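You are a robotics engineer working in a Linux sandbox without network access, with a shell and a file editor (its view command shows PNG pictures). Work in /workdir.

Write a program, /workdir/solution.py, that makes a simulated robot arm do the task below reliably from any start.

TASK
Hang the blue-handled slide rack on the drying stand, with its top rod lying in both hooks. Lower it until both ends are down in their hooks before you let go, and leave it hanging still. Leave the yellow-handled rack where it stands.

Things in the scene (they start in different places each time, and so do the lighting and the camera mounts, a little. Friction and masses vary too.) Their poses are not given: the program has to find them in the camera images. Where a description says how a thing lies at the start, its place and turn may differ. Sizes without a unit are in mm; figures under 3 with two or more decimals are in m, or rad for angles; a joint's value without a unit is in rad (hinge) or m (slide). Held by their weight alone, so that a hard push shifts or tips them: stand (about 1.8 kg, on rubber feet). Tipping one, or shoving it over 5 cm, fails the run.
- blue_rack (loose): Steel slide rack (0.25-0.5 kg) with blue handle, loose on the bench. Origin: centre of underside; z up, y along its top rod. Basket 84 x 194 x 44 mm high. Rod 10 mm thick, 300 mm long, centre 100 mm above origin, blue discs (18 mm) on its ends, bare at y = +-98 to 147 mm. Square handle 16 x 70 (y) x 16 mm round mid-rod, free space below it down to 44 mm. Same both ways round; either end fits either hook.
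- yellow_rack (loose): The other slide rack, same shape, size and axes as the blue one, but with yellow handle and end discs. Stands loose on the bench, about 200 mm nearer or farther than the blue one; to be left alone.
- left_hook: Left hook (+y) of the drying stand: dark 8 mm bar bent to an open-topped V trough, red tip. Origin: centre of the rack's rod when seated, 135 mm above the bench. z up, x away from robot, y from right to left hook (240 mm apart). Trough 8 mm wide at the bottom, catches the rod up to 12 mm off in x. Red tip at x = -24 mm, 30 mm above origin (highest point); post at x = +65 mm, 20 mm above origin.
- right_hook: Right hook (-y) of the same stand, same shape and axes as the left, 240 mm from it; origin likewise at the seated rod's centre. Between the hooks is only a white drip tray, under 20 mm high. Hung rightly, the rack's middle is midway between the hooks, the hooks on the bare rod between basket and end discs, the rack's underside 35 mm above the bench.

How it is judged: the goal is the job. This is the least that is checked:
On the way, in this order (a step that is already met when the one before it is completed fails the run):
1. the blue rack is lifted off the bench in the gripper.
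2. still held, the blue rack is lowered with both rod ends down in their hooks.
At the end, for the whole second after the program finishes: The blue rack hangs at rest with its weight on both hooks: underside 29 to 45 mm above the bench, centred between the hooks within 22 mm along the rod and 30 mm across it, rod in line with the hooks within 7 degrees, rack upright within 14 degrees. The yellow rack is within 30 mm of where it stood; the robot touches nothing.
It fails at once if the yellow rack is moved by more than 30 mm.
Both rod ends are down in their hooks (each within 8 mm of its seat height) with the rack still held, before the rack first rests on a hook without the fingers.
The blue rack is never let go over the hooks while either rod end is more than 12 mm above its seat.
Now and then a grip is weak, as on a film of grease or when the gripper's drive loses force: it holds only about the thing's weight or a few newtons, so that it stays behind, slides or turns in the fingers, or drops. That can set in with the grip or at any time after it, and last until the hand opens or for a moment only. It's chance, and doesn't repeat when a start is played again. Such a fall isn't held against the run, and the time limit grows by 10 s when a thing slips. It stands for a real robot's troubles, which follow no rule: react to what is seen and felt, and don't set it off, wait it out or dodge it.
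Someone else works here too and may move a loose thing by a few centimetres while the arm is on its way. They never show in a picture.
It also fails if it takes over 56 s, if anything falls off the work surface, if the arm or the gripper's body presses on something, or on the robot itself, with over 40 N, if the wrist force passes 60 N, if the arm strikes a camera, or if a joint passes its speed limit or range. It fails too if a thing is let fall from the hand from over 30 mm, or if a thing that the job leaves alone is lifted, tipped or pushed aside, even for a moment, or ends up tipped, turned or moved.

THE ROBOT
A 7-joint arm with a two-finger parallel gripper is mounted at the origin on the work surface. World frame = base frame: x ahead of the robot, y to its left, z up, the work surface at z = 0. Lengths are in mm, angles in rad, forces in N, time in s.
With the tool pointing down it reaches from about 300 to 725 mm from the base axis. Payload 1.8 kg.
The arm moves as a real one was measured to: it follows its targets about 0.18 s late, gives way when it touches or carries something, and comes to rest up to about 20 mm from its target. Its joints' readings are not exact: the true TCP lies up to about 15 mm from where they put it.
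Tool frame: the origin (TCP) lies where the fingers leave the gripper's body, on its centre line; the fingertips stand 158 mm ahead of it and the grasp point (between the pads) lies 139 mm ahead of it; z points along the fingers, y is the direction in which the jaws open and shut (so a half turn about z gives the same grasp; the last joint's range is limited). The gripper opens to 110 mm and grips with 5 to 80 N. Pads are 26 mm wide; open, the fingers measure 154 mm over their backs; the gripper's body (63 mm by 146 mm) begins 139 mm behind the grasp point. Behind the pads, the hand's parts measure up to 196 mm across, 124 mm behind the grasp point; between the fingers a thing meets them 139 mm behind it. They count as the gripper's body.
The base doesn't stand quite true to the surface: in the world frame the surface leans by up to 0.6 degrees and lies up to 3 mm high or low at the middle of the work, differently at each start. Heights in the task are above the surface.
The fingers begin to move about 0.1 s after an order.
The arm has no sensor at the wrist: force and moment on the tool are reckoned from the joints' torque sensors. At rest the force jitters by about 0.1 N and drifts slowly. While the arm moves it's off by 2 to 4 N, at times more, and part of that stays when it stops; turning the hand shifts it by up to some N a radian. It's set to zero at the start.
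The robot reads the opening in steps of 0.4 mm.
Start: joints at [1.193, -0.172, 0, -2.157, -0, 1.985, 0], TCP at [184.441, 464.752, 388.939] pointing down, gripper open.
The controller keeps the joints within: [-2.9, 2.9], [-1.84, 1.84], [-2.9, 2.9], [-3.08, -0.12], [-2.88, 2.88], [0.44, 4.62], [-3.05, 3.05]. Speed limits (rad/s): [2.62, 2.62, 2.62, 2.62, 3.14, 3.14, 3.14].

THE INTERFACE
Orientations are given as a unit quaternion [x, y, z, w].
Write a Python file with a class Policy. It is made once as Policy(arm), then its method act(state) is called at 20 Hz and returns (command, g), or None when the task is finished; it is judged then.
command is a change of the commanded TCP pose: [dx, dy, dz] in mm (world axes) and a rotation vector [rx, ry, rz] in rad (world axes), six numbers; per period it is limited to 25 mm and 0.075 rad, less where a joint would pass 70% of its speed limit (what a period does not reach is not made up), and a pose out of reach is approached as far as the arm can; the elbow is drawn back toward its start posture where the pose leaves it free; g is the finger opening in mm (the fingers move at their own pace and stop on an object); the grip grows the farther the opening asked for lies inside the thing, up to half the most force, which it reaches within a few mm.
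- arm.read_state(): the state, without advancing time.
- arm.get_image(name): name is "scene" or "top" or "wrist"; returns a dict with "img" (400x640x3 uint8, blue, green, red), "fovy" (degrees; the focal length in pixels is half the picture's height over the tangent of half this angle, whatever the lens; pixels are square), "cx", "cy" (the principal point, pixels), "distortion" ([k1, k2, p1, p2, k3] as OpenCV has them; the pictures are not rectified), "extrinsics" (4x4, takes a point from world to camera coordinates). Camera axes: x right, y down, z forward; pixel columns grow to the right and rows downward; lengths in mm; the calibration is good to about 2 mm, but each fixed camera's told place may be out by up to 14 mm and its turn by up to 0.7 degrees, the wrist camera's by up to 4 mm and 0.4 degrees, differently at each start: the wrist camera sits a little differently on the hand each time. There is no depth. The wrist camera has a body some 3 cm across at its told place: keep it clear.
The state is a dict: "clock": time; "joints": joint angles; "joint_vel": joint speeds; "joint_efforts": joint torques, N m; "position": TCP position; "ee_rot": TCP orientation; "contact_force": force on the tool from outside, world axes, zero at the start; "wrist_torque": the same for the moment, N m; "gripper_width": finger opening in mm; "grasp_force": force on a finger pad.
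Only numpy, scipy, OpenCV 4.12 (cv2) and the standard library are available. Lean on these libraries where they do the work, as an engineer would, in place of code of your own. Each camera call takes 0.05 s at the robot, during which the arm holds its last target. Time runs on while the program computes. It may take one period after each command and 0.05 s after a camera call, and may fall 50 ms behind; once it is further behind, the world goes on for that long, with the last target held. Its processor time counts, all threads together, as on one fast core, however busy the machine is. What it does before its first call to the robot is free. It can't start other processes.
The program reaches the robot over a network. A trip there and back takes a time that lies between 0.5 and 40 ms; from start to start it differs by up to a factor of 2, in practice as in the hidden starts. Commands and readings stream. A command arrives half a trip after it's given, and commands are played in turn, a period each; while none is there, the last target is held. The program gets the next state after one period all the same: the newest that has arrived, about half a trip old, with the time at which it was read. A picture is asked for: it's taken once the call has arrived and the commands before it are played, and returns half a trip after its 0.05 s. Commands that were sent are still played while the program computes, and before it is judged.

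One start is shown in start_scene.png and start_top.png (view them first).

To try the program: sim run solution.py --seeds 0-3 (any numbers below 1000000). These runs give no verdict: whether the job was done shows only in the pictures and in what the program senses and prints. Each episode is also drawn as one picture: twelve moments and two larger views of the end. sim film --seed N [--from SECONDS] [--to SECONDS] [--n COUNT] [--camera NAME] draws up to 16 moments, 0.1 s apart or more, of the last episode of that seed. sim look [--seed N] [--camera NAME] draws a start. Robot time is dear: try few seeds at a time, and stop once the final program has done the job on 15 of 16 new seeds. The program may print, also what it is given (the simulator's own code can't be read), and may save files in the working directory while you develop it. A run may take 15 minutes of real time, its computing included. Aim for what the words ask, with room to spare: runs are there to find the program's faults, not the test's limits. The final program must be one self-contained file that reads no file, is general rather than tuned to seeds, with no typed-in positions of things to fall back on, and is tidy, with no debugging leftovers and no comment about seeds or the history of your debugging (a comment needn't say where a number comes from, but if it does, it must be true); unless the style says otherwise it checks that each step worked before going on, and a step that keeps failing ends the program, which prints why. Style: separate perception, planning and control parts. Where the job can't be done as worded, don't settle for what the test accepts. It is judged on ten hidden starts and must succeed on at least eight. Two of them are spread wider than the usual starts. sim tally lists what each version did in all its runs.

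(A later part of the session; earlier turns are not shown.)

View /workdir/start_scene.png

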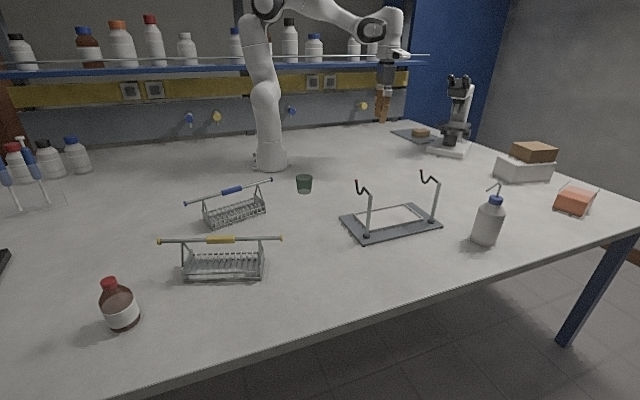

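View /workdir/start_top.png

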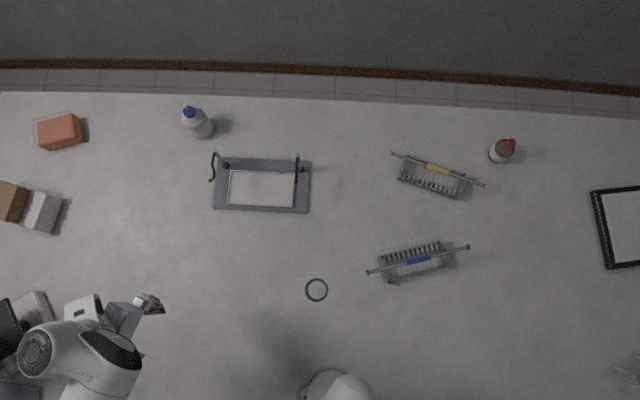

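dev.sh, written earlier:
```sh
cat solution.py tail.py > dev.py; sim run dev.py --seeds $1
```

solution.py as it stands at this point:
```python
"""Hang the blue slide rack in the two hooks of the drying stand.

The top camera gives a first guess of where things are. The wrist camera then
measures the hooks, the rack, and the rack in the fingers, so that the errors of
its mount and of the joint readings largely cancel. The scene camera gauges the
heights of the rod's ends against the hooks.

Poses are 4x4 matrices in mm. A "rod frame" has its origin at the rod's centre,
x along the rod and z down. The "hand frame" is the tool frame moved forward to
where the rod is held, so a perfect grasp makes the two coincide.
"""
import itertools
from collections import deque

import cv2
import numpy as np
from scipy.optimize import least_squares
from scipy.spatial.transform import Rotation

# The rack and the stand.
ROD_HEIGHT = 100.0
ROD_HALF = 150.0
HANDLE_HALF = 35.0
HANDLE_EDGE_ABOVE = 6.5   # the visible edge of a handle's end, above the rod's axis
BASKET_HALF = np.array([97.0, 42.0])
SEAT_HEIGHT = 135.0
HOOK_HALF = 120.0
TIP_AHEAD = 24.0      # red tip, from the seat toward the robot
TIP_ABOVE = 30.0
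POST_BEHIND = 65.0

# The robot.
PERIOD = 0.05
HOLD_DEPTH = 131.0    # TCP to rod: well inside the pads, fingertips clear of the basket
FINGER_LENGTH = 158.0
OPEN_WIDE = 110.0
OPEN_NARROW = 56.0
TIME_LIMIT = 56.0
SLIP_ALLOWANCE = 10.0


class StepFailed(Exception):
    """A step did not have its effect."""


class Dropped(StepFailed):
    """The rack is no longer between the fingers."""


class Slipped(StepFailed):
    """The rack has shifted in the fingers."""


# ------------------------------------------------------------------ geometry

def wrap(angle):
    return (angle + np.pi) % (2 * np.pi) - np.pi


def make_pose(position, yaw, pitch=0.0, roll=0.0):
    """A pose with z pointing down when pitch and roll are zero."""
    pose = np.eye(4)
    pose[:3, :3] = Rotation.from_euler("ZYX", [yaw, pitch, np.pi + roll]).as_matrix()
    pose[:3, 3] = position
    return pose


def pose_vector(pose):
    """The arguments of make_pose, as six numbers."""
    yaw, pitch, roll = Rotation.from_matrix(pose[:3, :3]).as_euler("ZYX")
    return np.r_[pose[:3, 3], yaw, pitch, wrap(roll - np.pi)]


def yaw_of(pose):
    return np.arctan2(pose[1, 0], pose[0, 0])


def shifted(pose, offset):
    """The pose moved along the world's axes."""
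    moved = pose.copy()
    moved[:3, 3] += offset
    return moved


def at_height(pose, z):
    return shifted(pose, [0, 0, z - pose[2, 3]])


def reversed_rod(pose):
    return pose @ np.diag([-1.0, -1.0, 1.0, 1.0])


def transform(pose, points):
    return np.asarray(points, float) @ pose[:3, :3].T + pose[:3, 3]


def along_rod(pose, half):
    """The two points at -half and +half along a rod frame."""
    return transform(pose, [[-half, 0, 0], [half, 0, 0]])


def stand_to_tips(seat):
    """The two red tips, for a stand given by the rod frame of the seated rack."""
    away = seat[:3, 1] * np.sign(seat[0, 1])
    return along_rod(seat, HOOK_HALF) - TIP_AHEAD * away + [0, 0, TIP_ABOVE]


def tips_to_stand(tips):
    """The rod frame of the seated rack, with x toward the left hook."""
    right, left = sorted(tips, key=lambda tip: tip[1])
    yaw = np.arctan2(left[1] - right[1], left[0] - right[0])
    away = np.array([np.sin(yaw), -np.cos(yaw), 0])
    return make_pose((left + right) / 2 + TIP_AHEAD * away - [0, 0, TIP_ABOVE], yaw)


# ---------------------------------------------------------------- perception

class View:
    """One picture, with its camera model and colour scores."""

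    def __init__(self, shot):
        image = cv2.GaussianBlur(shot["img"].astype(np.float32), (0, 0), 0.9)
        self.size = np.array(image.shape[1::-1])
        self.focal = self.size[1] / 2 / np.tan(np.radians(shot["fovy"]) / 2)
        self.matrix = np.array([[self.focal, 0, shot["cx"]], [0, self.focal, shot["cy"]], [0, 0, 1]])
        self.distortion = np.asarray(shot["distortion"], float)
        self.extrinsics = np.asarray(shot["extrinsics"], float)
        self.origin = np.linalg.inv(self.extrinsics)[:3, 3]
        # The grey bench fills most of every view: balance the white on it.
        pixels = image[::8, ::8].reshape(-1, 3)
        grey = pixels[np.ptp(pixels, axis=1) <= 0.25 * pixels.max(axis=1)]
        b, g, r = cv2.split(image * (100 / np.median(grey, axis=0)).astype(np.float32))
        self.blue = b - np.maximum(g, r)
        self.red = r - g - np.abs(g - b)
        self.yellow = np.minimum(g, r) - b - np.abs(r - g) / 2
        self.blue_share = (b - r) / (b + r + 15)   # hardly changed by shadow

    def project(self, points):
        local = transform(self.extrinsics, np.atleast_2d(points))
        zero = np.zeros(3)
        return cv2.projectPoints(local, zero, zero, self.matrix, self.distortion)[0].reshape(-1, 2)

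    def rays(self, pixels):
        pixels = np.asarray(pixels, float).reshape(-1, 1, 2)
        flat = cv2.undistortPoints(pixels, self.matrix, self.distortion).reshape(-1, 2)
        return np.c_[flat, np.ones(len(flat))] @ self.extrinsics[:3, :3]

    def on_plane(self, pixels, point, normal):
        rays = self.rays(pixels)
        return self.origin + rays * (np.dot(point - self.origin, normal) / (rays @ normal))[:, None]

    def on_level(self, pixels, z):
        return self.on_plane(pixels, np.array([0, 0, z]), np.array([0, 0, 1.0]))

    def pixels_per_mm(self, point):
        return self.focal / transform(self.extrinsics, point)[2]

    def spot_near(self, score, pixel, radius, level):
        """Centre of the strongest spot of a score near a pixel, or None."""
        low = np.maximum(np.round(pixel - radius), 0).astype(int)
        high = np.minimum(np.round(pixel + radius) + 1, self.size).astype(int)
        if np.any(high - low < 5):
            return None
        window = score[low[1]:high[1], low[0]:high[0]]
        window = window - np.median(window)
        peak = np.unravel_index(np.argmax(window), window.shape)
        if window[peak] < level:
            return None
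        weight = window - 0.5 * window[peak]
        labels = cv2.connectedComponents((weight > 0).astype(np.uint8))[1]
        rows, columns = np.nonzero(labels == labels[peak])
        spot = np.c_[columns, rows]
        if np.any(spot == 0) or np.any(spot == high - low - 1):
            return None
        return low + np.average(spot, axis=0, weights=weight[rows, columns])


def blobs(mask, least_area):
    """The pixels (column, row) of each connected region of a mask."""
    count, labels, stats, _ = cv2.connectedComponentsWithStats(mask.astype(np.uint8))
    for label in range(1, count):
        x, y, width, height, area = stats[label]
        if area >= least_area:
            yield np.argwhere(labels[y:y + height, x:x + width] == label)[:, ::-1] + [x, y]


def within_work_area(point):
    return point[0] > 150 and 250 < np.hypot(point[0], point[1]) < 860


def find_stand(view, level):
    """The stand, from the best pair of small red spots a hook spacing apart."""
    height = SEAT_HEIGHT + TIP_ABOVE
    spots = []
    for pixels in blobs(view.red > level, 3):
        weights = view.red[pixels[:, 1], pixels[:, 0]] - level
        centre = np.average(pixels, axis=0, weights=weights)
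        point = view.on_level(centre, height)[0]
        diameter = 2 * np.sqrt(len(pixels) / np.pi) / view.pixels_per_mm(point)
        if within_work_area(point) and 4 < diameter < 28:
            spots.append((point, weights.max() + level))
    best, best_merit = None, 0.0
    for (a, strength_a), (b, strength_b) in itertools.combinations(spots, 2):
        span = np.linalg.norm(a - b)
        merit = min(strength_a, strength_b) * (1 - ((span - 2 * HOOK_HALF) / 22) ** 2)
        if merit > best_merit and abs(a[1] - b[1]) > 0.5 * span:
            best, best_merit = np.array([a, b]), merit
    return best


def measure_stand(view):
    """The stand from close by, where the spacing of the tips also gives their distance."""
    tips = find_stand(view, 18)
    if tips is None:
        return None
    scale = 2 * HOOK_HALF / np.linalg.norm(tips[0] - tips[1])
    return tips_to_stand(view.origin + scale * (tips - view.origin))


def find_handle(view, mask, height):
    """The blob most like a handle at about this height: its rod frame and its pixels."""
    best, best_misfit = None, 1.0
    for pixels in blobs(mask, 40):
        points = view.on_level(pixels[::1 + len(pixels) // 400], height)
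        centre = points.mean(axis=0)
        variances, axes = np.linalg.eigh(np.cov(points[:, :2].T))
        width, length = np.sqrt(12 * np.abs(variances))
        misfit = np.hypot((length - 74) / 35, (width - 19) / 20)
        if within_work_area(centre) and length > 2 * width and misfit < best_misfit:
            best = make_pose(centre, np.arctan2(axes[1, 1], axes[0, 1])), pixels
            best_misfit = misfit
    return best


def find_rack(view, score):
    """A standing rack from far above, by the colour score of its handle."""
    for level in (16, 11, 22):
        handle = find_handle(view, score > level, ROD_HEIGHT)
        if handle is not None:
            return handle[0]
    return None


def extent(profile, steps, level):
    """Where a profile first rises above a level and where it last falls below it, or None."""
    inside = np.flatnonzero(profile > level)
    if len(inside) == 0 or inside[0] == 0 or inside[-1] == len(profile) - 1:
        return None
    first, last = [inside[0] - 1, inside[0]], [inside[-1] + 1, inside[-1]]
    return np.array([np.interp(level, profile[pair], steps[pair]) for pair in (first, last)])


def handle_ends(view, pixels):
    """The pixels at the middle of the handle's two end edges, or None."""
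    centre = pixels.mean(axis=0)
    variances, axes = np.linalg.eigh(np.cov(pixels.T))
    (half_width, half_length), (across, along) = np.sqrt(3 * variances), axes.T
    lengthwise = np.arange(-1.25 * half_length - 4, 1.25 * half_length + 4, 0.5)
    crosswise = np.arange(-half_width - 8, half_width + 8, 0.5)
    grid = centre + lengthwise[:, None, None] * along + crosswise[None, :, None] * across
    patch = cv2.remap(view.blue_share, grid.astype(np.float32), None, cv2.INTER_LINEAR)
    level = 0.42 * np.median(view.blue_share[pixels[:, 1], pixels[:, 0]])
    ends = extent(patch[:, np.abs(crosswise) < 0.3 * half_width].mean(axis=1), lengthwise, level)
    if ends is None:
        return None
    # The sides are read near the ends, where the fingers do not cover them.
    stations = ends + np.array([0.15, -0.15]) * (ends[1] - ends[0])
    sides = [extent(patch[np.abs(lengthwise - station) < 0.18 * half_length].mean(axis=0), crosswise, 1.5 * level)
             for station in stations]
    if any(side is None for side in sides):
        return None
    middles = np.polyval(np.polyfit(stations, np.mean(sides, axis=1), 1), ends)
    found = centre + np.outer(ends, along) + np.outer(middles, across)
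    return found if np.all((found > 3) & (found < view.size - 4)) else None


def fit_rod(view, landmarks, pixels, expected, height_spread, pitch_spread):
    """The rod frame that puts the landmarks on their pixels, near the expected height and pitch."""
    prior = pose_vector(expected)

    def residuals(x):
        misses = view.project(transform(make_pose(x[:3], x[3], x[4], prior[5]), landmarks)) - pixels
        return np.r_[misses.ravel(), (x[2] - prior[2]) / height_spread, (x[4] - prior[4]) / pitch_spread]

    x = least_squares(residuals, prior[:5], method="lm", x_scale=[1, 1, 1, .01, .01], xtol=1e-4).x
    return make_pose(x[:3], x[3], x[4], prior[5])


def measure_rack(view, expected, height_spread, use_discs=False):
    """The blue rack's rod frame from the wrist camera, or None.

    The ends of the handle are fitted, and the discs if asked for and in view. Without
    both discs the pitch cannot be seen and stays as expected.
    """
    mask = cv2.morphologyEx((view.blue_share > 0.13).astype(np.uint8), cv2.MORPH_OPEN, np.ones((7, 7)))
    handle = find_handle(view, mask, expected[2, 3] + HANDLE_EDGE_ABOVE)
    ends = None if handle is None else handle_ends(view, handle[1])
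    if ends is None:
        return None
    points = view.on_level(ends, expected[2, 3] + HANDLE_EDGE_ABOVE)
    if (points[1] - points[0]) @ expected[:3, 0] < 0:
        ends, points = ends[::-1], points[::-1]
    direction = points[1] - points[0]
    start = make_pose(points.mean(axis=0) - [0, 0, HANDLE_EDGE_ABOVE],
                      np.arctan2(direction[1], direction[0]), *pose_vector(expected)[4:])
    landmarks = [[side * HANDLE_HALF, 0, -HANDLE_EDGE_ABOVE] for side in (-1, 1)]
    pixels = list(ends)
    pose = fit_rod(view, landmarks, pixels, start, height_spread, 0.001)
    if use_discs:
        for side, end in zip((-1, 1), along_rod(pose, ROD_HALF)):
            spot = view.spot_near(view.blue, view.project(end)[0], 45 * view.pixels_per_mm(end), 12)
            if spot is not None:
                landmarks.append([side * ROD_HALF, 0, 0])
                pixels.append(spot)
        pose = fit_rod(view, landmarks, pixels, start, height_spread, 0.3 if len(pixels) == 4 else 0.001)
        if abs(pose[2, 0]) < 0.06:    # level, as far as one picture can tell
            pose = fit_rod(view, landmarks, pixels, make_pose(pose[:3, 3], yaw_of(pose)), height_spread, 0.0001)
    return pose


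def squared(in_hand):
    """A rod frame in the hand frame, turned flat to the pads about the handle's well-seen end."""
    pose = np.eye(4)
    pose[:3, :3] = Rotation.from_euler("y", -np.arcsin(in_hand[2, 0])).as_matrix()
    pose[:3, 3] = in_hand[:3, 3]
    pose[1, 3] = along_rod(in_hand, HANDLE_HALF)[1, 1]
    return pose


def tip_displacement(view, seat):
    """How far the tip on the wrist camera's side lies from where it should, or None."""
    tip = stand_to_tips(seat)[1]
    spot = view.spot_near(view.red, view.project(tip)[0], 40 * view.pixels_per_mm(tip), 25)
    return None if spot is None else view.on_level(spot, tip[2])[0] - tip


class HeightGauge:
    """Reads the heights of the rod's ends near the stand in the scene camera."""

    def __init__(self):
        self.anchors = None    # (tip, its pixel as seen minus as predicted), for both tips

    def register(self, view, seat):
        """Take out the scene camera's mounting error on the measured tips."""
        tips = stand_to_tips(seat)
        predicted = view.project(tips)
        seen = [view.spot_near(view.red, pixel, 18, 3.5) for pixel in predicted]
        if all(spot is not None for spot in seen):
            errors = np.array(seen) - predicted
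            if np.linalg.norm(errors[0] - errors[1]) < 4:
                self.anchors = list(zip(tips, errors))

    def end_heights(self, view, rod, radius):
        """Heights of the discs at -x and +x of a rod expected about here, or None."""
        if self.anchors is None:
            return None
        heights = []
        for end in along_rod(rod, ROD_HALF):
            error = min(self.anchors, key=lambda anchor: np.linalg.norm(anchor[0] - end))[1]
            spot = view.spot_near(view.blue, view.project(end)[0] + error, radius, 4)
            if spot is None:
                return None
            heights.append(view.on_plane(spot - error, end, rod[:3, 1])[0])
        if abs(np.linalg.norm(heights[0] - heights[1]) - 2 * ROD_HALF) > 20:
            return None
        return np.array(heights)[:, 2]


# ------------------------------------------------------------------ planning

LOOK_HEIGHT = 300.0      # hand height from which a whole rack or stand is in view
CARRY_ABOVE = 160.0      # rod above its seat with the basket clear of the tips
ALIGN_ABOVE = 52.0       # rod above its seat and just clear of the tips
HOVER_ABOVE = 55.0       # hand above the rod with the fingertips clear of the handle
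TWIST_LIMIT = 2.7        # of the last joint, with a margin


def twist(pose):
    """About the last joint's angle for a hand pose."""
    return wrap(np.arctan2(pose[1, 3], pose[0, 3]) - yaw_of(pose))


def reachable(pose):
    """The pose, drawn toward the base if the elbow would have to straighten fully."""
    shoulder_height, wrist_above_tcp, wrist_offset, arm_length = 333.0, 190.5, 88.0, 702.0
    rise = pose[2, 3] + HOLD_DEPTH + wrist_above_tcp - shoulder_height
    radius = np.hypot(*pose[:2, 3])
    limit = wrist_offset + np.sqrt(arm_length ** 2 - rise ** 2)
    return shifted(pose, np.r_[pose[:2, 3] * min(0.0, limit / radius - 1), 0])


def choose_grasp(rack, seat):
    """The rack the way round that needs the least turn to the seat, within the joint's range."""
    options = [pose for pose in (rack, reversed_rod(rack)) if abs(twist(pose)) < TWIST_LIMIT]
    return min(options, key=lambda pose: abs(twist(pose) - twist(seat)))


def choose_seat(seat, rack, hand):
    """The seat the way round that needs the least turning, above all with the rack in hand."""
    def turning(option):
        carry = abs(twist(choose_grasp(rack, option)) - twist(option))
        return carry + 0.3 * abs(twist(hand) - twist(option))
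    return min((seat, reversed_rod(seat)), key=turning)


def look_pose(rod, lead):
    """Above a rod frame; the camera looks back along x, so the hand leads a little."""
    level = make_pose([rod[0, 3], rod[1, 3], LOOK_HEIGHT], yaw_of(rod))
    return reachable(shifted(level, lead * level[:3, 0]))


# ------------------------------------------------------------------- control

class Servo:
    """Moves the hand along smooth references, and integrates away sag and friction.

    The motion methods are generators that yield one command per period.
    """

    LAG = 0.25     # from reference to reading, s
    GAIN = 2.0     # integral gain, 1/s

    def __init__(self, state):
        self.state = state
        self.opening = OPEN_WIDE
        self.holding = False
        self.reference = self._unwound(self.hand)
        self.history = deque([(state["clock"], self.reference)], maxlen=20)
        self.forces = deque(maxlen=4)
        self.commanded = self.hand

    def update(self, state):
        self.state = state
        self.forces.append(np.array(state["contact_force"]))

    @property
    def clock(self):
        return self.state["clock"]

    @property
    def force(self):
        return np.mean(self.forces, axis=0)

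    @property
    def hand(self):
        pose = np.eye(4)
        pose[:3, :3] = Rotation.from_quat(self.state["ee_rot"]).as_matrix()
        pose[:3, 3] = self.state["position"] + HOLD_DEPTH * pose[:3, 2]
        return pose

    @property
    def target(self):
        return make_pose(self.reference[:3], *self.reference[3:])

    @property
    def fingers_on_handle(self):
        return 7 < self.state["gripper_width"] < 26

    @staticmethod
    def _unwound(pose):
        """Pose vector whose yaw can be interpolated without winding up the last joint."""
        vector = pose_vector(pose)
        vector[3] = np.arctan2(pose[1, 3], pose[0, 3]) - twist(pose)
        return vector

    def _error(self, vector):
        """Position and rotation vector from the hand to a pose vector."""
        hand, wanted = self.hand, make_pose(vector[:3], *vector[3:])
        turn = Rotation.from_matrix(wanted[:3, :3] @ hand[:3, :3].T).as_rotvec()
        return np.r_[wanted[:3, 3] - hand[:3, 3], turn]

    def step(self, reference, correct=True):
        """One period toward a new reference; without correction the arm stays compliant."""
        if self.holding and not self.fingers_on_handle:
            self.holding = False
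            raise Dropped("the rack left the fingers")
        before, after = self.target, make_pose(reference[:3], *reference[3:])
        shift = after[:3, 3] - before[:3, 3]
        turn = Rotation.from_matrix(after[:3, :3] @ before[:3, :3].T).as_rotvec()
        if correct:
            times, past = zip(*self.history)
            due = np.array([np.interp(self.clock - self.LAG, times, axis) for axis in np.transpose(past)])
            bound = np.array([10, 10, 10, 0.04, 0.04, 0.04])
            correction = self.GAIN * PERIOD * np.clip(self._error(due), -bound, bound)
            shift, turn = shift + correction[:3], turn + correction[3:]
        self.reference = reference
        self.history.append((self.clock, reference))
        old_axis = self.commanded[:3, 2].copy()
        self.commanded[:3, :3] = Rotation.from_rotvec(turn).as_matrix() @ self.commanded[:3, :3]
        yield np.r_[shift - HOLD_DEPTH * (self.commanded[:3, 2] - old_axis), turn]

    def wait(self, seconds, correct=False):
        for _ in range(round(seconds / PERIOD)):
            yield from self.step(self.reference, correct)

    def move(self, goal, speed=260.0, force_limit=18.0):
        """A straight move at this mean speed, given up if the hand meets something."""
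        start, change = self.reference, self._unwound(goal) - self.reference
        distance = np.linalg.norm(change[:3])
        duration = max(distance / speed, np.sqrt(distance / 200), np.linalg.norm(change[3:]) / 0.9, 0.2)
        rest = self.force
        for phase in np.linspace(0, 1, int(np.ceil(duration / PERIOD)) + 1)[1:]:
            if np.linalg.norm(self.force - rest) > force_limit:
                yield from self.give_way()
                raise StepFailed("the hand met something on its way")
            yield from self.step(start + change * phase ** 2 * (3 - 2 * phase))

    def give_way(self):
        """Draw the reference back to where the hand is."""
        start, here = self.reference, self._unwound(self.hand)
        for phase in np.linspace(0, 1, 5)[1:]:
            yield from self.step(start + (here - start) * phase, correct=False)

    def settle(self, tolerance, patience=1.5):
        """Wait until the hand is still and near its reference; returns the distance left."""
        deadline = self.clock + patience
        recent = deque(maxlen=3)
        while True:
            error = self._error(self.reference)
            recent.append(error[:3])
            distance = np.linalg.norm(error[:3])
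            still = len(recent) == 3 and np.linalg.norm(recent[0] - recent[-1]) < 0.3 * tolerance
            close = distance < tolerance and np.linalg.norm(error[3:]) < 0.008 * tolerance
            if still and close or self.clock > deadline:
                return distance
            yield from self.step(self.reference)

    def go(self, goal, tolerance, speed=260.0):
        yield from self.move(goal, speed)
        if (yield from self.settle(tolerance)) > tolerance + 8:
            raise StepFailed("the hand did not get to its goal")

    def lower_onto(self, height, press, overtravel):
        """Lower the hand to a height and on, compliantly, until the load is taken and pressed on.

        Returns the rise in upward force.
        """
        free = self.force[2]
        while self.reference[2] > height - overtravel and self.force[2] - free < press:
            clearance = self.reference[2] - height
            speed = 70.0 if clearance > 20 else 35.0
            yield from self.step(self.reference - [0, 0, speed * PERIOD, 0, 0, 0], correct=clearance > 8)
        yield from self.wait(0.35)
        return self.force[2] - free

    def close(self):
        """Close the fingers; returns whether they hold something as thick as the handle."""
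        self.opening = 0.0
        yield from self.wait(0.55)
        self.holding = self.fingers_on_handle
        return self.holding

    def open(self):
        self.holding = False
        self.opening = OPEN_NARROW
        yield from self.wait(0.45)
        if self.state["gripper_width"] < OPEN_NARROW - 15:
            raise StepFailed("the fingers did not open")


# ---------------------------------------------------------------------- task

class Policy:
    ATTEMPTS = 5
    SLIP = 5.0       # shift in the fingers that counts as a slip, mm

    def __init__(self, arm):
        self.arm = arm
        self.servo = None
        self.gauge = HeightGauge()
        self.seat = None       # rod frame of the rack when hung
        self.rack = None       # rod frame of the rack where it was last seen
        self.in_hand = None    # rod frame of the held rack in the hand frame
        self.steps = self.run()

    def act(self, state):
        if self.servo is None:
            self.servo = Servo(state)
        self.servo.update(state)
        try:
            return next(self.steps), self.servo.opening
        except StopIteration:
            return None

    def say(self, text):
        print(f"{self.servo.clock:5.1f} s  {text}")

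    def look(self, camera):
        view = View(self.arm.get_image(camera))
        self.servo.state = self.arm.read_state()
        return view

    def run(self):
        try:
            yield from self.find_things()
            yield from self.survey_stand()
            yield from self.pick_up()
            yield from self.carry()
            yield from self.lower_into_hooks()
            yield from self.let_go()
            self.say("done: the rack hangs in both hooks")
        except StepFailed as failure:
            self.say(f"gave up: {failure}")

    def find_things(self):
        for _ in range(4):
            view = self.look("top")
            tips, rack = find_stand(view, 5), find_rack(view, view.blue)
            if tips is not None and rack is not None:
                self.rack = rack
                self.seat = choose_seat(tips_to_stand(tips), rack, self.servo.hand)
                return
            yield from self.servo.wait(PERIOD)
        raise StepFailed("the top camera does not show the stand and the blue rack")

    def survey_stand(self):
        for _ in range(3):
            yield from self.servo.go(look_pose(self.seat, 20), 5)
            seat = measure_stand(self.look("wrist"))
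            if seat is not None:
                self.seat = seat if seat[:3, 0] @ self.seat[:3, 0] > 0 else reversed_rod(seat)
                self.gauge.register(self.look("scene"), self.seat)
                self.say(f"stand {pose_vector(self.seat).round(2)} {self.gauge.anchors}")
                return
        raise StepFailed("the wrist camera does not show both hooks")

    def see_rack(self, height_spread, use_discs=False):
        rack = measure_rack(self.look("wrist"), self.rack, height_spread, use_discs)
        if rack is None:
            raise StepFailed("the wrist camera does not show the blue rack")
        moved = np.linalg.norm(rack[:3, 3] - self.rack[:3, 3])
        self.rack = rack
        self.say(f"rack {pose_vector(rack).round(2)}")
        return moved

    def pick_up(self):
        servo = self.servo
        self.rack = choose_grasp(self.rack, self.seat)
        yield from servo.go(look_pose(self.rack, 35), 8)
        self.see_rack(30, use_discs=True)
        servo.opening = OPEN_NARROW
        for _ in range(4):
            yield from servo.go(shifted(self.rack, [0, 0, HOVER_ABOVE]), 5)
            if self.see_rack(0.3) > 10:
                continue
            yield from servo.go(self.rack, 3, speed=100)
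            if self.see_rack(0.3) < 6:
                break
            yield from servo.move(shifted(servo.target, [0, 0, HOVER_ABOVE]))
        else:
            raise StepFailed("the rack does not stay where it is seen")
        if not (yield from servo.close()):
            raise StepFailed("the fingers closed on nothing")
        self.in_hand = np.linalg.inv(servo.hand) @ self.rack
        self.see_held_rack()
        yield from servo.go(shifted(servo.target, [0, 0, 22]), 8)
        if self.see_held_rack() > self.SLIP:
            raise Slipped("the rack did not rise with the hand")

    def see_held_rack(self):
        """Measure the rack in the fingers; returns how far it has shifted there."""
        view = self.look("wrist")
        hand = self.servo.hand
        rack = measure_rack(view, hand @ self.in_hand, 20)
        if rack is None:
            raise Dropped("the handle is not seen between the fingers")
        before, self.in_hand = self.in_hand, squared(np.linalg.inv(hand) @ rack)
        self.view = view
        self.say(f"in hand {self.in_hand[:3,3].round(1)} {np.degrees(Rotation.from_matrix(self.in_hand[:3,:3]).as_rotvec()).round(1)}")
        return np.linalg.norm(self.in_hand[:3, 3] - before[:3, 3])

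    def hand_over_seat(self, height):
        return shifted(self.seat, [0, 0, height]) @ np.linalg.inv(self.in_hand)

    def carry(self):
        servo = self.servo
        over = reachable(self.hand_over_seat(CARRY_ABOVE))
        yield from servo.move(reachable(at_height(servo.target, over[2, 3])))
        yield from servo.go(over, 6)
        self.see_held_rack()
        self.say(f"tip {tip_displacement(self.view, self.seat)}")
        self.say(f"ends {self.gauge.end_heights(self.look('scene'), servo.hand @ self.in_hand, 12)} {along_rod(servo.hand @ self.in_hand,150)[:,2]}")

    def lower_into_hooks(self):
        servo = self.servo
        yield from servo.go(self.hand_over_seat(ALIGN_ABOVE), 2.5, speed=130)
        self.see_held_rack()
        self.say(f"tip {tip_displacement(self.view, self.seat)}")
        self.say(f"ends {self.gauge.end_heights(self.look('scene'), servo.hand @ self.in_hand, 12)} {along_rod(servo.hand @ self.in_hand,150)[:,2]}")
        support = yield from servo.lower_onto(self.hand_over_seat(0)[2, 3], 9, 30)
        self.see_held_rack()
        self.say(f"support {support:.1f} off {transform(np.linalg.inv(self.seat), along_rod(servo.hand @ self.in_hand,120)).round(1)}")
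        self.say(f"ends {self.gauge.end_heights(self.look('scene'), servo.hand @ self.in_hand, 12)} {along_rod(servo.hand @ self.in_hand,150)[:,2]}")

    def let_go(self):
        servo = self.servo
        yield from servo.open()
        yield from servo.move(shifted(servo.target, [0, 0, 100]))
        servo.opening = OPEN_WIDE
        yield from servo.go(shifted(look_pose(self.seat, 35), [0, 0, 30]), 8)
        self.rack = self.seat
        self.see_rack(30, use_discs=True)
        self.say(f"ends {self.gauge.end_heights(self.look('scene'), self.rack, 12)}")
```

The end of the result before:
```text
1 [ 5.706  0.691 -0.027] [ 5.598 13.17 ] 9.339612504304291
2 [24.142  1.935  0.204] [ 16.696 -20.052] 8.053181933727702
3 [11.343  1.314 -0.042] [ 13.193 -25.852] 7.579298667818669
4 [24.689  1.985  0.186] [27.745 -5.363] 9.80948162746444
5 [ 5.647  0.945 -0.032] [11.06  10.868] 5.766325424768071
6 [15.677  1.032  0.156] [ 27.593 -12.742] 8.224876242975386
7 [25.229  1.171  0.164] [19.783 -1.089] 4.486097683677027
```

```bash
cd /workdir; cat > fit2.py <<'E'
import pickle,glob,numpy as np
from scipy.optimize import least_squares
np.set_printoptions(precision=3,suppress=True,linewidth=200)
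data=[]
for f in sorted(glob.glob('data/r_*'))[:2]:
    log,_=pickle.load(open(f,'rb'));p=np.array([184.441,464.752,388.939]);t=[];U=[];Q=[]
    for st,ref,g,c in log[:-1]:
        if g==0:break
        p=p+c[0][:3];t.append(st['clock']);Q.append(st['position']);U.append(p)
    data.append((np.array(t),np.array(U),np.array(Q)))
dt=.005
def sim(x,t,u,q):
    w,z,tau,d,b=x;T=np.arange(0,t[-1],dt);uu=np.interp(T-tau,t,u);y=q[0];v=0;o=[]
    for a in uu:
        v+=dt*(w*w*(a-y-b)-2*z*w*v);f=dt*w*w*abs(d);v=0 if abs(v)<f else v-np.sign(v)*f;y+=dt*v;o.append(y)
    return np.interp(t,T,o)
M=[]
for j in range(3):
    r=least_squares(lambda x:np.concatenate([sim(x,t,U[:,j],Q[:,j])-Q[:,j] for t,U,Q in data]),[10,.8,.08,3,3],x_scale=[1,.1,.01,1,1],diff_step=.02,bounds=([3,.2,0,0,-20],[30,2,.2,20,20]))
    print(j,r.x,r.fun.std());M.append(r.x)
def loop(m,kp,ki,lag,tf,dist,dur,db,clip=10):
    w,z,tau,d,b=m;y=v=I=0;us=[0]*int(round(tau/dt));refs=[0]*20;o=[];due=0
    for k in range(int((dur+2)/.05)):
        ph=min(1,(k+1)*.05/dur);ref=dist*ph*ph*(3-2*ph)
        due+=(np.interp(len(refs)-lag/.05,np.arange(len(refs)),refs)-due)*(1-np.exp(-.05/tf));refs.append(ref)
        e=np.clip(due-y,-clip,clip);I+=ki*.05*e;o.append(y-dist)
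        for _ in range(10):
            us.append(ref+I+kp*e);a=us.pop(0);v+=dt*(w*w*(a-y-db*ph)-2*z*w*v);f=dt*w*w*d;v=0 if abs(v)<f else v-np.sign(v)*f;y+=dt*v
    return np.array(o[int((dur+.45)/.05):])
import itertools
res=[]
for kp,ki,lag,tf in itertools.product((0,.3,.6,.9),(1,2,3,4),(.15,.2,.25,.3),(.001,.08)):
    c=np.mean([np.mean(loop(m,kp,ki,lag,tf,di,du,db)**2) for m in M for di,du in((400,1.6),(55,.55),(130,.8),(3,.3)) for db in(-6,6)])**.5
    res.append((round(c,2),kp,ki,lag,tf))
for r in sorted(res)[:15]:print(r)
print([r for r in res if r[1:]==(0,2,.25,.001)])
E
python3 fit2.py
```

```text
0 [ 6.671  0.769  0.039  4.949 -2.743] 4.375214903128402
1 [ 7.064  0.468  0.108  2.759 -0.695] 3.1298546481624254
2 [7.567 0.499 0.122 1.401 7.528] 2.0773149144734067
(np.float64(2.24), 0.9, 3, 0.3, 0.08)
(np.float64(2.32), 0.9, 4, 0.3, 0.08)
(np.float64(2.42), 0.6, 2, 0.25, 0.08)
(np.float64(2.44), 0.9, 2, 0.25, 0.08)
(np.float64(2.47), 0.9, 1, 0.25, 0.08)
(np.float64(2.49), 0.6, 2, 0.3, 0.001)
(np.float64(2.56), 0.3, 2, 0.3, 0.001)
(np.float64(2.57), 0.9, 2, 0.3, 0.08)
(np.float64(2.59), 0.6, 4, 0.3, 0.08)
(np.float64(2.6), 0.9, 2, 0.3, 0.001)
(np.float64(2.61), 0.3, 2, 0.25, 0.08)
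(np.float64(2.61), 0.9, 1, 0.3, 0.001)
(np.float64(2.66), 0.6, 1, 0.25, 0.08)
(np.float64(2.68), 0.6, 3, 0.3, 0.08)
(np.float64(2.69), 0.6, 1, 0.3, 0.001)
[(np.float64(4.8), 0, 2, 0.25, 0.001)]
```

```bash
cd /workdir; python3 - <<'E'
s=open('solution.py').read()
def rep(a,b):
    global s
    assert a in s,a
    s=s.replace(a,b)
rep("ROD_HALF = 150.0","ROD_HALF = 152.0      # to the middle of an end disc")
rep('''    LAG = 0.25     # from reference to reading, s
    GAIN = 2.0     # integral gain, 1/s
''','''    LAG = 0.27           # from reference to reading: a delay, s,
    SMOOTHING = 0.46     # and a low-pass filter, share per period
    PROPORTIONAL = 0.5
    INTEGRAL = 2.0       # 1/s
    ERROR_BOUND = np.array([10, 10, 10, 0.04, 0.04, 0.04])
''')
rep('''        self.commanded = self.hand

''','''        self.commanded = self.hand
        self.due = self.reference      # where the hand should be by now
        self.error = np.zeros(6)

''')
rep('''        if correct:
            times, past = zip(*self.history)
            due = np.array([np.interp(self.clock - self.LAG, times, axis) for axis in np.transpose(past)])
            bound = np.array([10, 10, 10, 0.04, 0.04, 0.04])
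            correction = self.GAIN * PERIOD * np.clip(self._error(due), -bound, bound)
''','''        times, past = zip(*self.history)
        delayed = np.array([np.interp(self.clock - self.LAG, times, axis) for axis in np.transpose(past)])
        self.due = self.due + self.SMOOTHING * (delayed - self.due)
        if correct:
            error = np.clip(self._error(self.due), -self.ERROR_BOUND, self.ERROR_BOUND)
            correction = self.INTEGRAL * PERIOD * error + self.PROPORTIONAL * (error - self.error)
            self.error = error
''')
rep("np.sqrt(distance / 200)","np.sqrt(distance / 140)")
a=s.index("    def lower_onto");b=s.index("    def close(")
s=s[:a]+'''    def lower_onto(self, height, press):
        """Lower the hand to a height and on, compliantly, until the upward force has risen by press.

        Returns the change in force and in moment.
        """
        free = self.wrench
        while self.wrench[2] - free[2] < press:
            clearance = self.reference[2] - height
            if clearance < -32 or self.hand[2, 3] < height - 9:
                break
            speed = 55.0 if clearance > 22 else 35.0
            yield from self.step(self.reference - [0, 0, speed * PERIOD, 0, 0, 0], correct=clearance > 2)
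        yield from self.wait(0.35)
        return np.split(self.wrench - free, 2)

'''+s[b:]
rep("self.forces = deque","self.wrenches = deque")
rep('''self.forces.append(np.array(state["contact_force"]))''','''self.wrenches.append(np.r_[state["contact_force"], state["wrist_torque"]])''')
rep('''    def force(self):
        return np.mean(self.forces, axis=0)''','''    def wrench(self):
        return np.mean(self.wrenches, axis=0)''')
rep("rest = self.force\n","rest = self.wrench[:3]\n")
rep("norm(self.force - rest)","norm(self.wrench[:3] - rest)")
rep('''        self.size = np.array''','''        self.brightness = image.mean(axis=2)
        self.size = np.array''')
rep('''class HeightGauge''','''def stirring(first, second, rod):
    """Whether the basket under a rod differs between two pictures from one place."""
    corners = transform(rod, [[x, y, 70] for x in (-BASKET_HALF[0], BASKET_HALF[0])
                              for y in (-BASKET_HALF[1], BASKET_HALF[1])])
    region = np.zeros(first.brightness.shape, np.uint8)
    cv2.fillConvexPoly(region, cv2.convexHull(first.project(corners).astype(np.int32)), 1)
    return np.percentile(np.abs(first.brightness - second.brightness)[region > 0], 98) > 12


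class HeightGauge''')
a=s.index("class Policy:")
s=s[:a]+'''class Policy:
    ATTEMPTS = 5
    SLIP = 5.0       # shift in the fingers that counts as a slip, mm

    def __init__(self, arm):
        self.arm = arm
        self.servo = None
        self.gauge = HeightGauge()
        self.park = None       # hand pose that leaves the top camera's view free
        self.seat = None       # rod frame of the rack when hung
        self.surveyed = False  # whether the wrist camera's measurement of the seat still holds
        self.rack = None       # rod frame of the rack where it was last seen at rest
        self.in_hand = None    # rod frame of the held rack in the hand frame
        self.steps = self.run()

    def act(self, state):
        if self.servo is None:
            self.servo = Servo(state)
            self.park = self.servo.hand
        self.servo.update(state)
        try:
            return next(self.steps), self.servo.opening
        except StopIteration:
            return None

    def say(self, text):
        print(f"{self.servo.clock:5.1f} s  {text}")

    def look(self, camera):
        view = View(self.arm.get_image(camera))
        self.servo.state = self.arm.read_state()
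        return view

    def run(self):
        deadline = TIME_LIMIT
        for attempt in range(self.ATTEMPTS):
            try:
                if attempt > 0:
                    yield from self.recover()
                if self.rack is None:
                    yield from self.find_things()
                if not self.surveyed:
                    yield from self.survey_stand()
                yield from self.pick_up()
                yield from self.carry()
                yield from self.lower_into_hooks()
                yield from self.let_go()
                self.say("done: the rack hangs in both hooks")
                return
            except StepFailed as failure:
                self.say(f"attempt {attempt + 1} failed: {failure}")
                if isinstance(failure, Slipped):
                    deadline += SLIP_ALLOWANCE
                if self.servo.clock > deadline - 10:
                    break
        self.say("gave up: no attempts or no time left")

    def find_things(self):
        """First guesses from the top camera."""
        if np.linalg.norm(self.servo.hand[:3, 3] - self.park[:3, 3]) > 50:
            yield from self.servo.go(at_height(self.park, LOOK_HEIGHT), 20)
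        for _ in range(4):
            view = self.look("top")
            tips, rack = find_stand(view, 5), find_rack(view, view.blue)
            seat = self.seat if tips is None else tips_to_stand(tips)
            if seat is not None and rack is not None:
                self.rack, self.surveyed = rack, False
                self.seat = choose_seat(seat, rack, self.servo.hand)
                return
            yield from self.servo.wait(PERIOD)
        raise StepFailed("the top camera does not show the stand and the blue rack")

    def survey_stand(self):
        """Measure the hooks with the hand turned as it will be for hanging the rack."""
        for _ in range(3):
            yield from self.servo.go(look_pose(self.seat, 20), 10)
            seat = measure_stand(self.look("wrist"))
            if seat is not None:
                self.seat = seat if seat[:3, 0] @ self.seat[:3, 0] > 0 else reversed_rod(seat)
                self.surveyed = True
                self.gauge.register(self.look("scene"), self.seat)
                self.say(f"hooks at {describe(self.seat)}")
                return
        self.rack = None
        raise StepFailed("the wrist camera does not show both hooks")

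    def see_rack(self, height_spread, use_discs=False):
        """Measure the rack at rest; returns how far it is from where it was expected."""
        expected = self.rack
        self.rack = measure_rack(self.look("wrist"), expected, height_spread, use_discs)
        if self.rack is None:
            raise StepFailed("the wrist camera does not show the blue rack")
        return np.linalg.norm(self.rack[:3, 3] - expected[:3, 3])

    def see_held_rack(self, view=None):
        """Measure the rack in the fingers; returns how far it has shifted there."""
        view = view or self.look("wrist")
        hand = self.servo.hand
        rack = measure_rack(view, hand @ self.in_hand, 20)
        if rack is None:
            self.say("the handle is felt but not seen in the fingers")
            return 0.0
        before, self.in_hand = self.in_hand, squared(np.linalg.inv(hand) @ rack)
        self.say(f"DBG in hand {self.in_hand[:3,3].round(1)}")
        return np.linalg.norm(self.in_hand[:3, 3] - before[:3, 3])

    def hand_for(self, rod, above=0.0):
        """The hand pose that holds the rack some height above a rod frame."""
        return shifted(rod, [0, 0, above]) @ np.linalg.inv(self.in_hand)

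    def pick_up(self):
        servo = self.servo
        self.rack = choose_grasp(self.rack, self.seat)
        yield from servo.go(look_pose(self.rack, 35), 14)
        self.see_rack(30, use_discs=True)
        self.rack = choose_grasp(self.rack, self.seat)
        self.say(f"rack at {describe(self.rack)}")
        if self.rack[2, 3] < 0.7 * ROD_HEIGHT:
            raise StepFailed("the rack lies on its side")
        servo.opening = OPEN_NARROW
        for _ in range(4):
            yield from servo.go(shifted(self.rack, -HOVER_ABOVE * self.rack[:3, 2]), 7)
            if self.see_rack(0.3) > 10:
                continue
            yield from servo.go(self.rack, 3, speed=100)
            if self.see_rack(0.3) < 6:
                break
            yield from servo.move(shifted(servo.target, [0, 0, HOVER_ABOVE]))
        else:
            raise StepFailed("the rack does not stay where it is seen")
        self.in_hand = squared(np.linalg.inv(servo.hand) @ self.rack)
        if not (yield from servo.close()):
            raise StepFailed("the fingers closed on nothing")
        self.see_held_rack()
        if np.abs(self.in_hand[:3, 3]).max() > 13:
            raise StepFailed("the handle is not in the middle of the pads")
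        yield from servo.go(shifted(servo.target, [0, 0, 24]), 9)
        if self.see_held_rack() > self.SLIP:
            raise Slipped("the rack did not rise with the hand")

    def carry(self):
        servo = self.servo
        over = reachable(self.hand_for(self.seat, CARRY_ABOVE))
        yield from servo.move(reachable(levelled(servo.target, over[2, 3])))
        if self.see_held_rack() > self.SLIP:
            raise Slipped("the rack slid in the fingers while lifted")
        yield from servo.go(over, 7)
        view = self.look("wrist")
        if self.see_held_rack(view) > self.SLIP:
            self.say("the rack slid in the fingers on the way; allowing for it")
        displacement = tip_displacement(view, self.seat)
        if displacement is not None and np.linalg.norm(displacement) > 8:
            self.surveyed = False
            raise StepFailed("the hooks are not where they were measured")

    def lower_into_hooks(self):
        servo = self.servo
        for _ in range(3):
            yield from servo.go(self.hand_for(self.seat, ALIGN_ABOVE), 4, speed=90)
            slid = self.see_held_rack() > self.SLIP
            if self.correct_pitch() or slid:
                yield from servo.go(self.hand_for(self.seat, ALIGN_ABOVE), 4, speed=90)
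            force, moment = yield from servo.lower_onto(self.hand_for(self.seat)[2, 3], press=8)
            fault = self.seating_fault(force, moment)
            if fault is None:
                return
            self.say(f"not seated: {fault}")
            yield from servo.give_way()
        self.surveyed = False
        raise StepFailed("the rod does not go down into both hooks")

    def correct_pitch(self):
        """Allow for a rack that has turned in the fingers; returns whether it has."""
        rod = self.servo.hand @ self.in_hand
        heights = self.gauge.end_heights(self.look("scene"), rod, 12)
        self.say(f"DBG ends {heights} {along_rod(rod, ROD_HALF)[:, 2]}")
        if heights is None:
            return False
        turn = np.arcsin((heights[1] - heights[0]) / (2 * ROD_HALF)) - np.arcsin(rod[2, 0])
        if abs(turn) < 0.06:
            return False
        self.say(f"the rack has turned {np.degrees(turn):.0f} degrees in the fingers; allowing for it")
        self.in_hand[:3, :3] = self.in_hand[:3, :3] @ Rotation.from_euler("y", turn).as_matrix()
        return True

    def seating_fault(self, force, moment):
        """What speaks against both ends being down in their hooks, or None."""
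        depth = self.in_hand[2, 3]
        self.see_held_rack()
        pushed_up = depth - self.in_hand[2, 3] > 3
        rod = self.servo.hand @ self.in_hand
        along, across, below = transform(np.linalg.inv(self.seat), rod[:3, 3])
        heights = self.gauge.end_heights(self.look("scene"), rod, 8)
        centre = support_centre(rod, force, moment)
        self.say(f"rod {-below:.0f} mm above and {across:.0f} mm across its seat, "
                 f"borne with {force[2]:.0f} N at {centre:.0f} mm from its middle")
        self.say(f"DBG along {along:.1f} ends {heights} {force} {moment}")
        if force[2] < 4 and not pushed_up:
            return "the hooks are not felt"
        if abs(below) > 8 or abs(across) > 7 or abs(along) > 16:
            return "the rod is off its seat"
        if force[2] > 7 and abs(centre) > 0.8 * HOOK_HALF:
            return "only one hook bears the rod"
        if heights is not None and abs(heights[1] - heights[0]) > 14:
            return "one end is seen higher than the other"
        return None

    def let_go(self):
        """Open the hand, draw it away, and check that the rack hangs still in the hooks."""
        servo = self.servo
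        yield from servo.open()
        self.rack = self.seat
        yield from servo.move(shifted(servo.target, [0, 0, 90]))
        servo.opening = OPEN_WIDE
        yield from servo.go(shifted(look_pose(self.seat, 35), [0, 0, 25]), 14)
        self.see_rack(30, use_discs=True)
        ends = transform(np.linalg.inv(self.seat), along_rod(self.rack, HOOK_HALF))
        self.say(f"DBG final {ends.round(1).tolist()}")
        if np.abs(ends[:, 1]).max() > 10 or np.abs(ends[:, 2]).max() > 14 or abs(ends[:, 0].mean()) > 22:
            self.surveyed = False
            raise StepFailed("the rack does not hang in both hooks")
        for _ in range(6):
            first = self.look("wrist")
            yield from servo.wait(0.15)
            if not stirring(first, self.look("wrist"), self.rack):
                return
            self.say("DBG stirring")
        self.say("the rack may still be swinging")

    def recover(self):
        """Get to an empty, raised hand, and find the rack again."""
        servo = self.servo
        if servo.holding:
            yield from self.put_back()
            return
        fell = servo.opening == 0
        place = servo.hand
        yield from servo.open()
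        yield from servo.move(reachable(levelled(servo.target, LOOK_HEIGHT)))
        servo.opening = OPEN_WIDE
        if fell:
            yield from servo.go(look_pose(place, 35), 14)
            self.rack = measure_rack(self.look("wrist"), levelled(place, ROD_HEIGHT), 30, use_discs=True)
            if self.rack is not None and np.linalg.norm(place[:2, 3] - self.seat[:2, 3]) < 330:
                self.surveyed = False
                self.seat = choose_seat(self.seat, self.rack, servo.hand)

    def put_back(self):
        """Set the held rack down where it was picked up."""
        servo = self.servo
        if np.linalg.norm(servo.hand[:2, 3] - self.rack[:2, 3]) > 50:
            height = self.hand_for(self.seat, CARRY_ABOVE)[2, 3]
            yield from servo.move(reachable(at_height(servo.target, height)))
            yield from servo.move(reachable(levelled(self.rack, height)))
        if servo.target[2, 3] > self.hand_for(self.rack, 30)[2, 3]:
            yield from servo.move(self.hand_for(self.rack, 30))
        yield from servo.lower_onto(self.hand_for(self.rack)[2, 3], press=6)
        yield from servo.open()
        yield from servo.move(shifted(servo.target, [0, 0, 90]))
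        servo.opening = OPEN_WIDE
'''
rep('''def reversed_rod''','''def levelled(pose, z):
    """An upright pose with the same place and yaw, at height z."""
    return make_pose([pose[0, 3], pose[1, 3], z], yaw_of(pose))


def describe(pose):
    x, y, z, yaw, pitch, _ = pose_vector(pose)
    return f"({x:.0f}, {y:.0f}, {z:.0f}) mm, yaw {np.degrees(yaw):.0f}, pitch {np.degrees(pitch):.0f} degrees"


def reversed_rod''')
rep("level = make_pose([rod[0, 3], rod[1, 3], LOOK_HEIGHT], yaw_of(rod))","level = levelled(rod, LOOK_HEIGHT)")
rep('''class Dropped(StepFailed):
    """The rack is no longer between the fingers."""


class Slipped(StepFailed):
    """The rack has shifted in the fingers."""''','''class Slipped(StepFailed):
    """The rack has shifted in the fingers, or left them."""''')
rep('raise Dropped("the rack left','raise Slipped("the rack left')
rep('''class HeightGauge''','''def support_centre(rod, force, moment):
    """Where along the rod a force from below acts, in mm from its middle."""
    lever = WRENCH_DEPTH * rod[:3, 2]
    about_middle = 1000 * moment - np.cross(lever, force)
    return about_middle @ rod[:3, 1] / max(force[2], 1.0)


class HeightGauge''')
rep("FINGER_LENGTH = 158.0\n","WRENCH_DEPTH = 131.0\n")
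open('solution.py','w').write(s)
E
sh dev.sh 4-9
```

```text
seed 4: ran (36.48 s)
  peaks (forces smoothed over 0.04 s; joint_speed as a share of its limit): {'wrist_N': 10.24, 'joint_speed': 0.44}
  printed:
    /workdir/data/r_1799215058040779005.pkl
      2.5 s  hooks at (609, 153, 137) mm, yaw 75, pitch 0 degrees
      4.6 s  rack at (602, -237, 101) mm, yaw -50, pitch -3 degrees
     10.0 s  DBG in hand [-0.6 -0.4 -7.7]
     11.0 s  DBG in hand [-0.3 -0.4 16.2]
     11.0 s  attempt 1 failed: the rack did not rise with the hand
     17.3 s  rack at (599, -237, 107) mm, yaw -50, pitch -0 degrees
     22.7 s  DBG in hand [-3.3 -0.2  3.3]
     23.7 s  DBG in hand [-3.3 -0.2  3.2]
     24.9 s  DBG in hand [-3.8 -0.3  8.1]
     27.8 s  DBG in hand [-3.4  1.1  3.9]
     29.7 s  DBG in hand [-3.3  0.2  3.1]
     29.8 s  DBG ends [194.76497314 201.93451331] [193.68609615 191.47183712]
     31.9 s  DBG in hand [-2.5  0.1  0.8]
     32.0 s  rod 3 mm above and -2 mm across its seat, borne with 13 N at -38 mm from its middle
     32.0 s  DBG along 0.6 ends [140.68918982 143.23679636] [-3.08124776 -1.88374036 13.19515039] [-0.55562041  1.22302408  0.05745639]
     34.5 s  DBG final [[-124.4, 1.1, -4.3], [115.6, 0.9, -4.3]]
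     34.8 s  DBG stirring
     35.2 s  done: the rack hangs in both hooks
seed 5: ran (22.07 s)
  peaks (forces smoothed over 0.04 s; joint_speed as a share of its limit): {'wrist_N': 7.52, 'joint_speed': 0.28}
  printed:
    /workdir/data/r_1799215058121456312.pkl
      2.5 s  hooks at (588, 181, 135) mm, yaw 82, pitch 0 degrees
      5.0 s  rack at (476, -375, 99) mm, yaw 70, pitch 0 degrees
      8.5 s  DBG in hand [ 1.4  1.1 -2.8]
      9.5 s  DBG in hand [ 1.4  1.2 -2.8]
     10.7 s  DBG in hand [1.4 1.  1.6]
     13.7 s  DBG in hand [ 0.4  1.8 -2.5]
     15.5 s  DBG in hand [ 1.4  1.1 -2.7]
     15.6 s  DBG ends None [190.58792532 188.21672836]
     17.4 s  DBG in hand [ 0.7  1.  -1.1]
     17.5 s  rod 4 mm above and -2 mm across its seat, borne with 12 N at -30 mm from its middle
     17.5 s  DBG along 0.8 ends None [-2.32928111 -1.63037216 11.69121367] [-0.46292046  1.07894283  0.48796173]
     20.1 s  DBG final [[-123.5, 0.6, -3.7], [116.5, 0.9, -3.7]]
     20.4 s  DBG stirring
     20.8 s  done: the rack hangs in both hooks
seed 6: ran (52.13 s)
  peaks (forces smoothed over 0.04 s; joint_speed as a share of its limit): {'wrist_N': 12.05, 'joint_speed': 0.28}
  printed:
    /workdir/data/r_1799215058040752974.pkl
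      2.4 s  hooks at (569, 213, 142) mm, yaw 85, pitch 0 degrees
      4.9 s  rack at (422, -251, 111) mm, yaw 40, pitch 0 degrees
      8.3 s  DBG in hand [0.  1.2 2.5]
      9.3 s  DBG in hand [0.1 1.1 2.7]
      9.7 s  attempt 1 failed: the rack left the fingers
     12.4 s  rack at (417, -248, 111) mm, yaw 40, pitch 0 degrees
     15.8 s  DBG in hand [1.  1.1 2.6]
     16.8 s  DBG in hand [1.1 1.1 2.7]
     18.0 s  DBG in hand [1.1 0.6 7.7]
     18.0 s  attempt 2 failed: the rack slid in the fingers while lifted
     23.5 s  rack at (421, -250, 111) mm, yaw 40, pitch 0 degrees
     27.1 s  DBG in hand [1.2 1.1 2.2]
     28.1 s  DBG in hand [1.2 1.2 2.3]
     29.3 s  DBG in hand [1.1 0.8 7.8]
     29.3 s  attempt 3 failed: the rack slid in the fingers while lifted
     34.9 s  rack at (426, -252, 111) mm, yaw 41, pitch 0 degrees
     38.5 s  DBG in hand [1.3 1.1 1.9]
     39.6 s  DBG in hand [1.3 1.1 2.1]
     40.7 s  DBG in hand [1.3 0.9 6.6]
     43.5 s  DBG in hand [0.8 1.  1.4]
     43.5 s  the rack slid in the fingers on the way; allowing for it
     45.4 s  DBG in hand [1.3 1.  1.7]
     45.4 s  DBG ends [199.11275975 201.01860397] [197.81315529 196.16047903]
     47.5 s  DBG in hand [1.1 0.8 2. ]
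     47.6 s  rod 3 mm above and -2 mm across its seat, borne with 13 N at -16 mm from its middle
     47.6 s  DBG along 0.1 ends None [-6.67344032 -3.48526867 13.06166325] [-0.55999182  2.14996391 -0.38245898]
     50.2 s  DBG final [[-124.5, 0.7, -4.3], [115.5, 0.8, -4.3]]
     50.5 s  DBG stirring
     50.8 s  done: the rack hangs in both hooks
seed 7: ran (21.37 s)
  peaks (forces smoothed over 0.04 s; joint_speed as a share of its limit): {'wrist_N': 11.37, 'joint_speed': 0.27}
  printed:
    /workdir/data/r_1799215058149830689.pkl
      2.5 s  hooks at (553, 138, 138) mm, yaw 80, pitch 0 degrees
      4.5 s  rack at (588, -202, 105) mm, yaw -7, pitch 0 degrees
      7.9 s  DBG in hand [ 1.5 -0.9 -1.3]
      9.0 s  DBG in hand [ 1.7 -0.9 -1.2]
     10.2 s  DBG in hand [ 1.3 -0.8  2.9]
     12.8 s  DBG in hand [ 1.3 -1.1 -1.5]
     14.6 s  DBG in hand [ 1.6 -0.9 -1.7]
     14.7 s  DBG ends [191.93072142 196.21624571] [193.17967498 193.1127351 ]
     16.7 s  DBG in hand [ 1.7 -0.5 -1.7]
     16.8 s  rod 4 mm above and -2 mm across its seat, borne with 14 N at -24 mm from its middle
     16.8 s  DBG along 0.0 ends [144.2596146  146.79721975] [-4.19576835  0.43059489 13.55665846] [-0.09819565  1.61512213 -0.2008007 ]
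     19.4 s  DBG final [[-125.2, 1.1, -5.5], [114.8, 1.6, -5.5]]
     19.7 s  DBG stirring
     20.1 s  done: the rack hangs in both hooks
seed 8: ran (22.67 s)
  peaks (forces smoothed over 0.04 s; joint_speed as a share of its limit): {'wrist_N': 8.9, 'joint_speed': 0.33}; upsets: ['blue_rack was moved 16 mm at 5.8 s']
  printed:
    /workdir/data/r_1799215080639952994.pkl
      2.2 s  hooks at (463, 238, 136) mm, yaw 99, pitch 0 degrees
      5.0 s  rack at (389, -342, 106) mm, yaw 12, pitch 0 degrees
      9.2 s  DBG in hand [ 1.  -1.3 -0.5]
     10.3 s  DBG in hand [ 0.9 -1.1 -0.4]
     11.5 s  DBG in hand [ 0.7 -1.5  4.6]
     14.3 s  DBG in hand [-0.1 -0.6  0.6]
     16.0 s  DBG in hand [ 0.6 -1.   0.1]
     16.1 s  DBG ends [191.51111438 196.41252876] [192.01152985 192.04946236]
     18.1 s  DBG in hand [ 0.5 -1.   0.3]
     18.1 s  rod 4 mm above and -2 mm across its seat, borne with 10 N at -21 mm from its middle
     18.1 s  DBG along 0.5 ends None [-5.1829293  -1.06765974 10.30678235] [-0.45117611  1.23358268 -0.06704005]
     20.7 s  DBG final [[-124.8, 0.9, -5.0], [115.2, 0.8, -5.0]]
     21.0 s  DBG stirring
     21.4 s  done: the rack hangs in both hooks
seed 9: ran (22.47 s)
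  peaks (forces smoothed over 0.04 s; joint_speed as a share of its limit): {'wrist_N': 10.3, 'joint_speed': 0.44}; upsets: ['blue_rack was moved 22 mm at 5.9 s']
  printed:
    /workdir/data/r_1799215081374925857.pkl
      3.0 s  hooks at (679, 125, 138) mm, yaw 99, pitch 0 degrees
      5.0 s  rack at (428, -174, 107) mm, yaw 95, pitch 0 degrees
      9.1 s  DBG in hand [ 1.1  1.6 -0. ]
     10.2 s  DBG in hand [1.1 1.8 0.3]
     11.3 s  DBG in hand [1.2 1.3 4.9]
     13.8 s  DBG in hand [0.  1.6 1.4]
     15.6 s  DBG in hand [0.8 1.4 1.2]
     15.7 s  DBG ends None [192.9663232  192.35650041]
     17.9 s  DBG in hand [0.7 1.3 1.4]
     18.0 s  rod 2 mm above and -1 mm across its seat, borne with 14 N at 9 mm from its middle
     18.0 s  DBG along 0.9 ends None [-4.66029463 -1.73540781 13.67654505] [-0.22954296  1.45629991  0.154094  ]
     20.5 s  DBG final [[-124.2, 0.7, -3.1], [115.8, 0.6, -3.1]]
     20.9 s  DBG stirring
     21.2 s  done: the rack hangs in both hooks
seed 4 drawn, picture: /workdir/pics/film_11_4.png
seed 5 drawn, picture: /workdir/pics/film_11_5.png
seed 6 drawn, picture: /workdir/pics/film_11_6.png
seed 7 drawn, picture: /workdir/pics/film_11_7.png
seed 8 drawn, picture: /workdir/pics/film_11_8.png
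seed 9 drawn, picture: /workdir/pics/film_11_9.png
6 run
```

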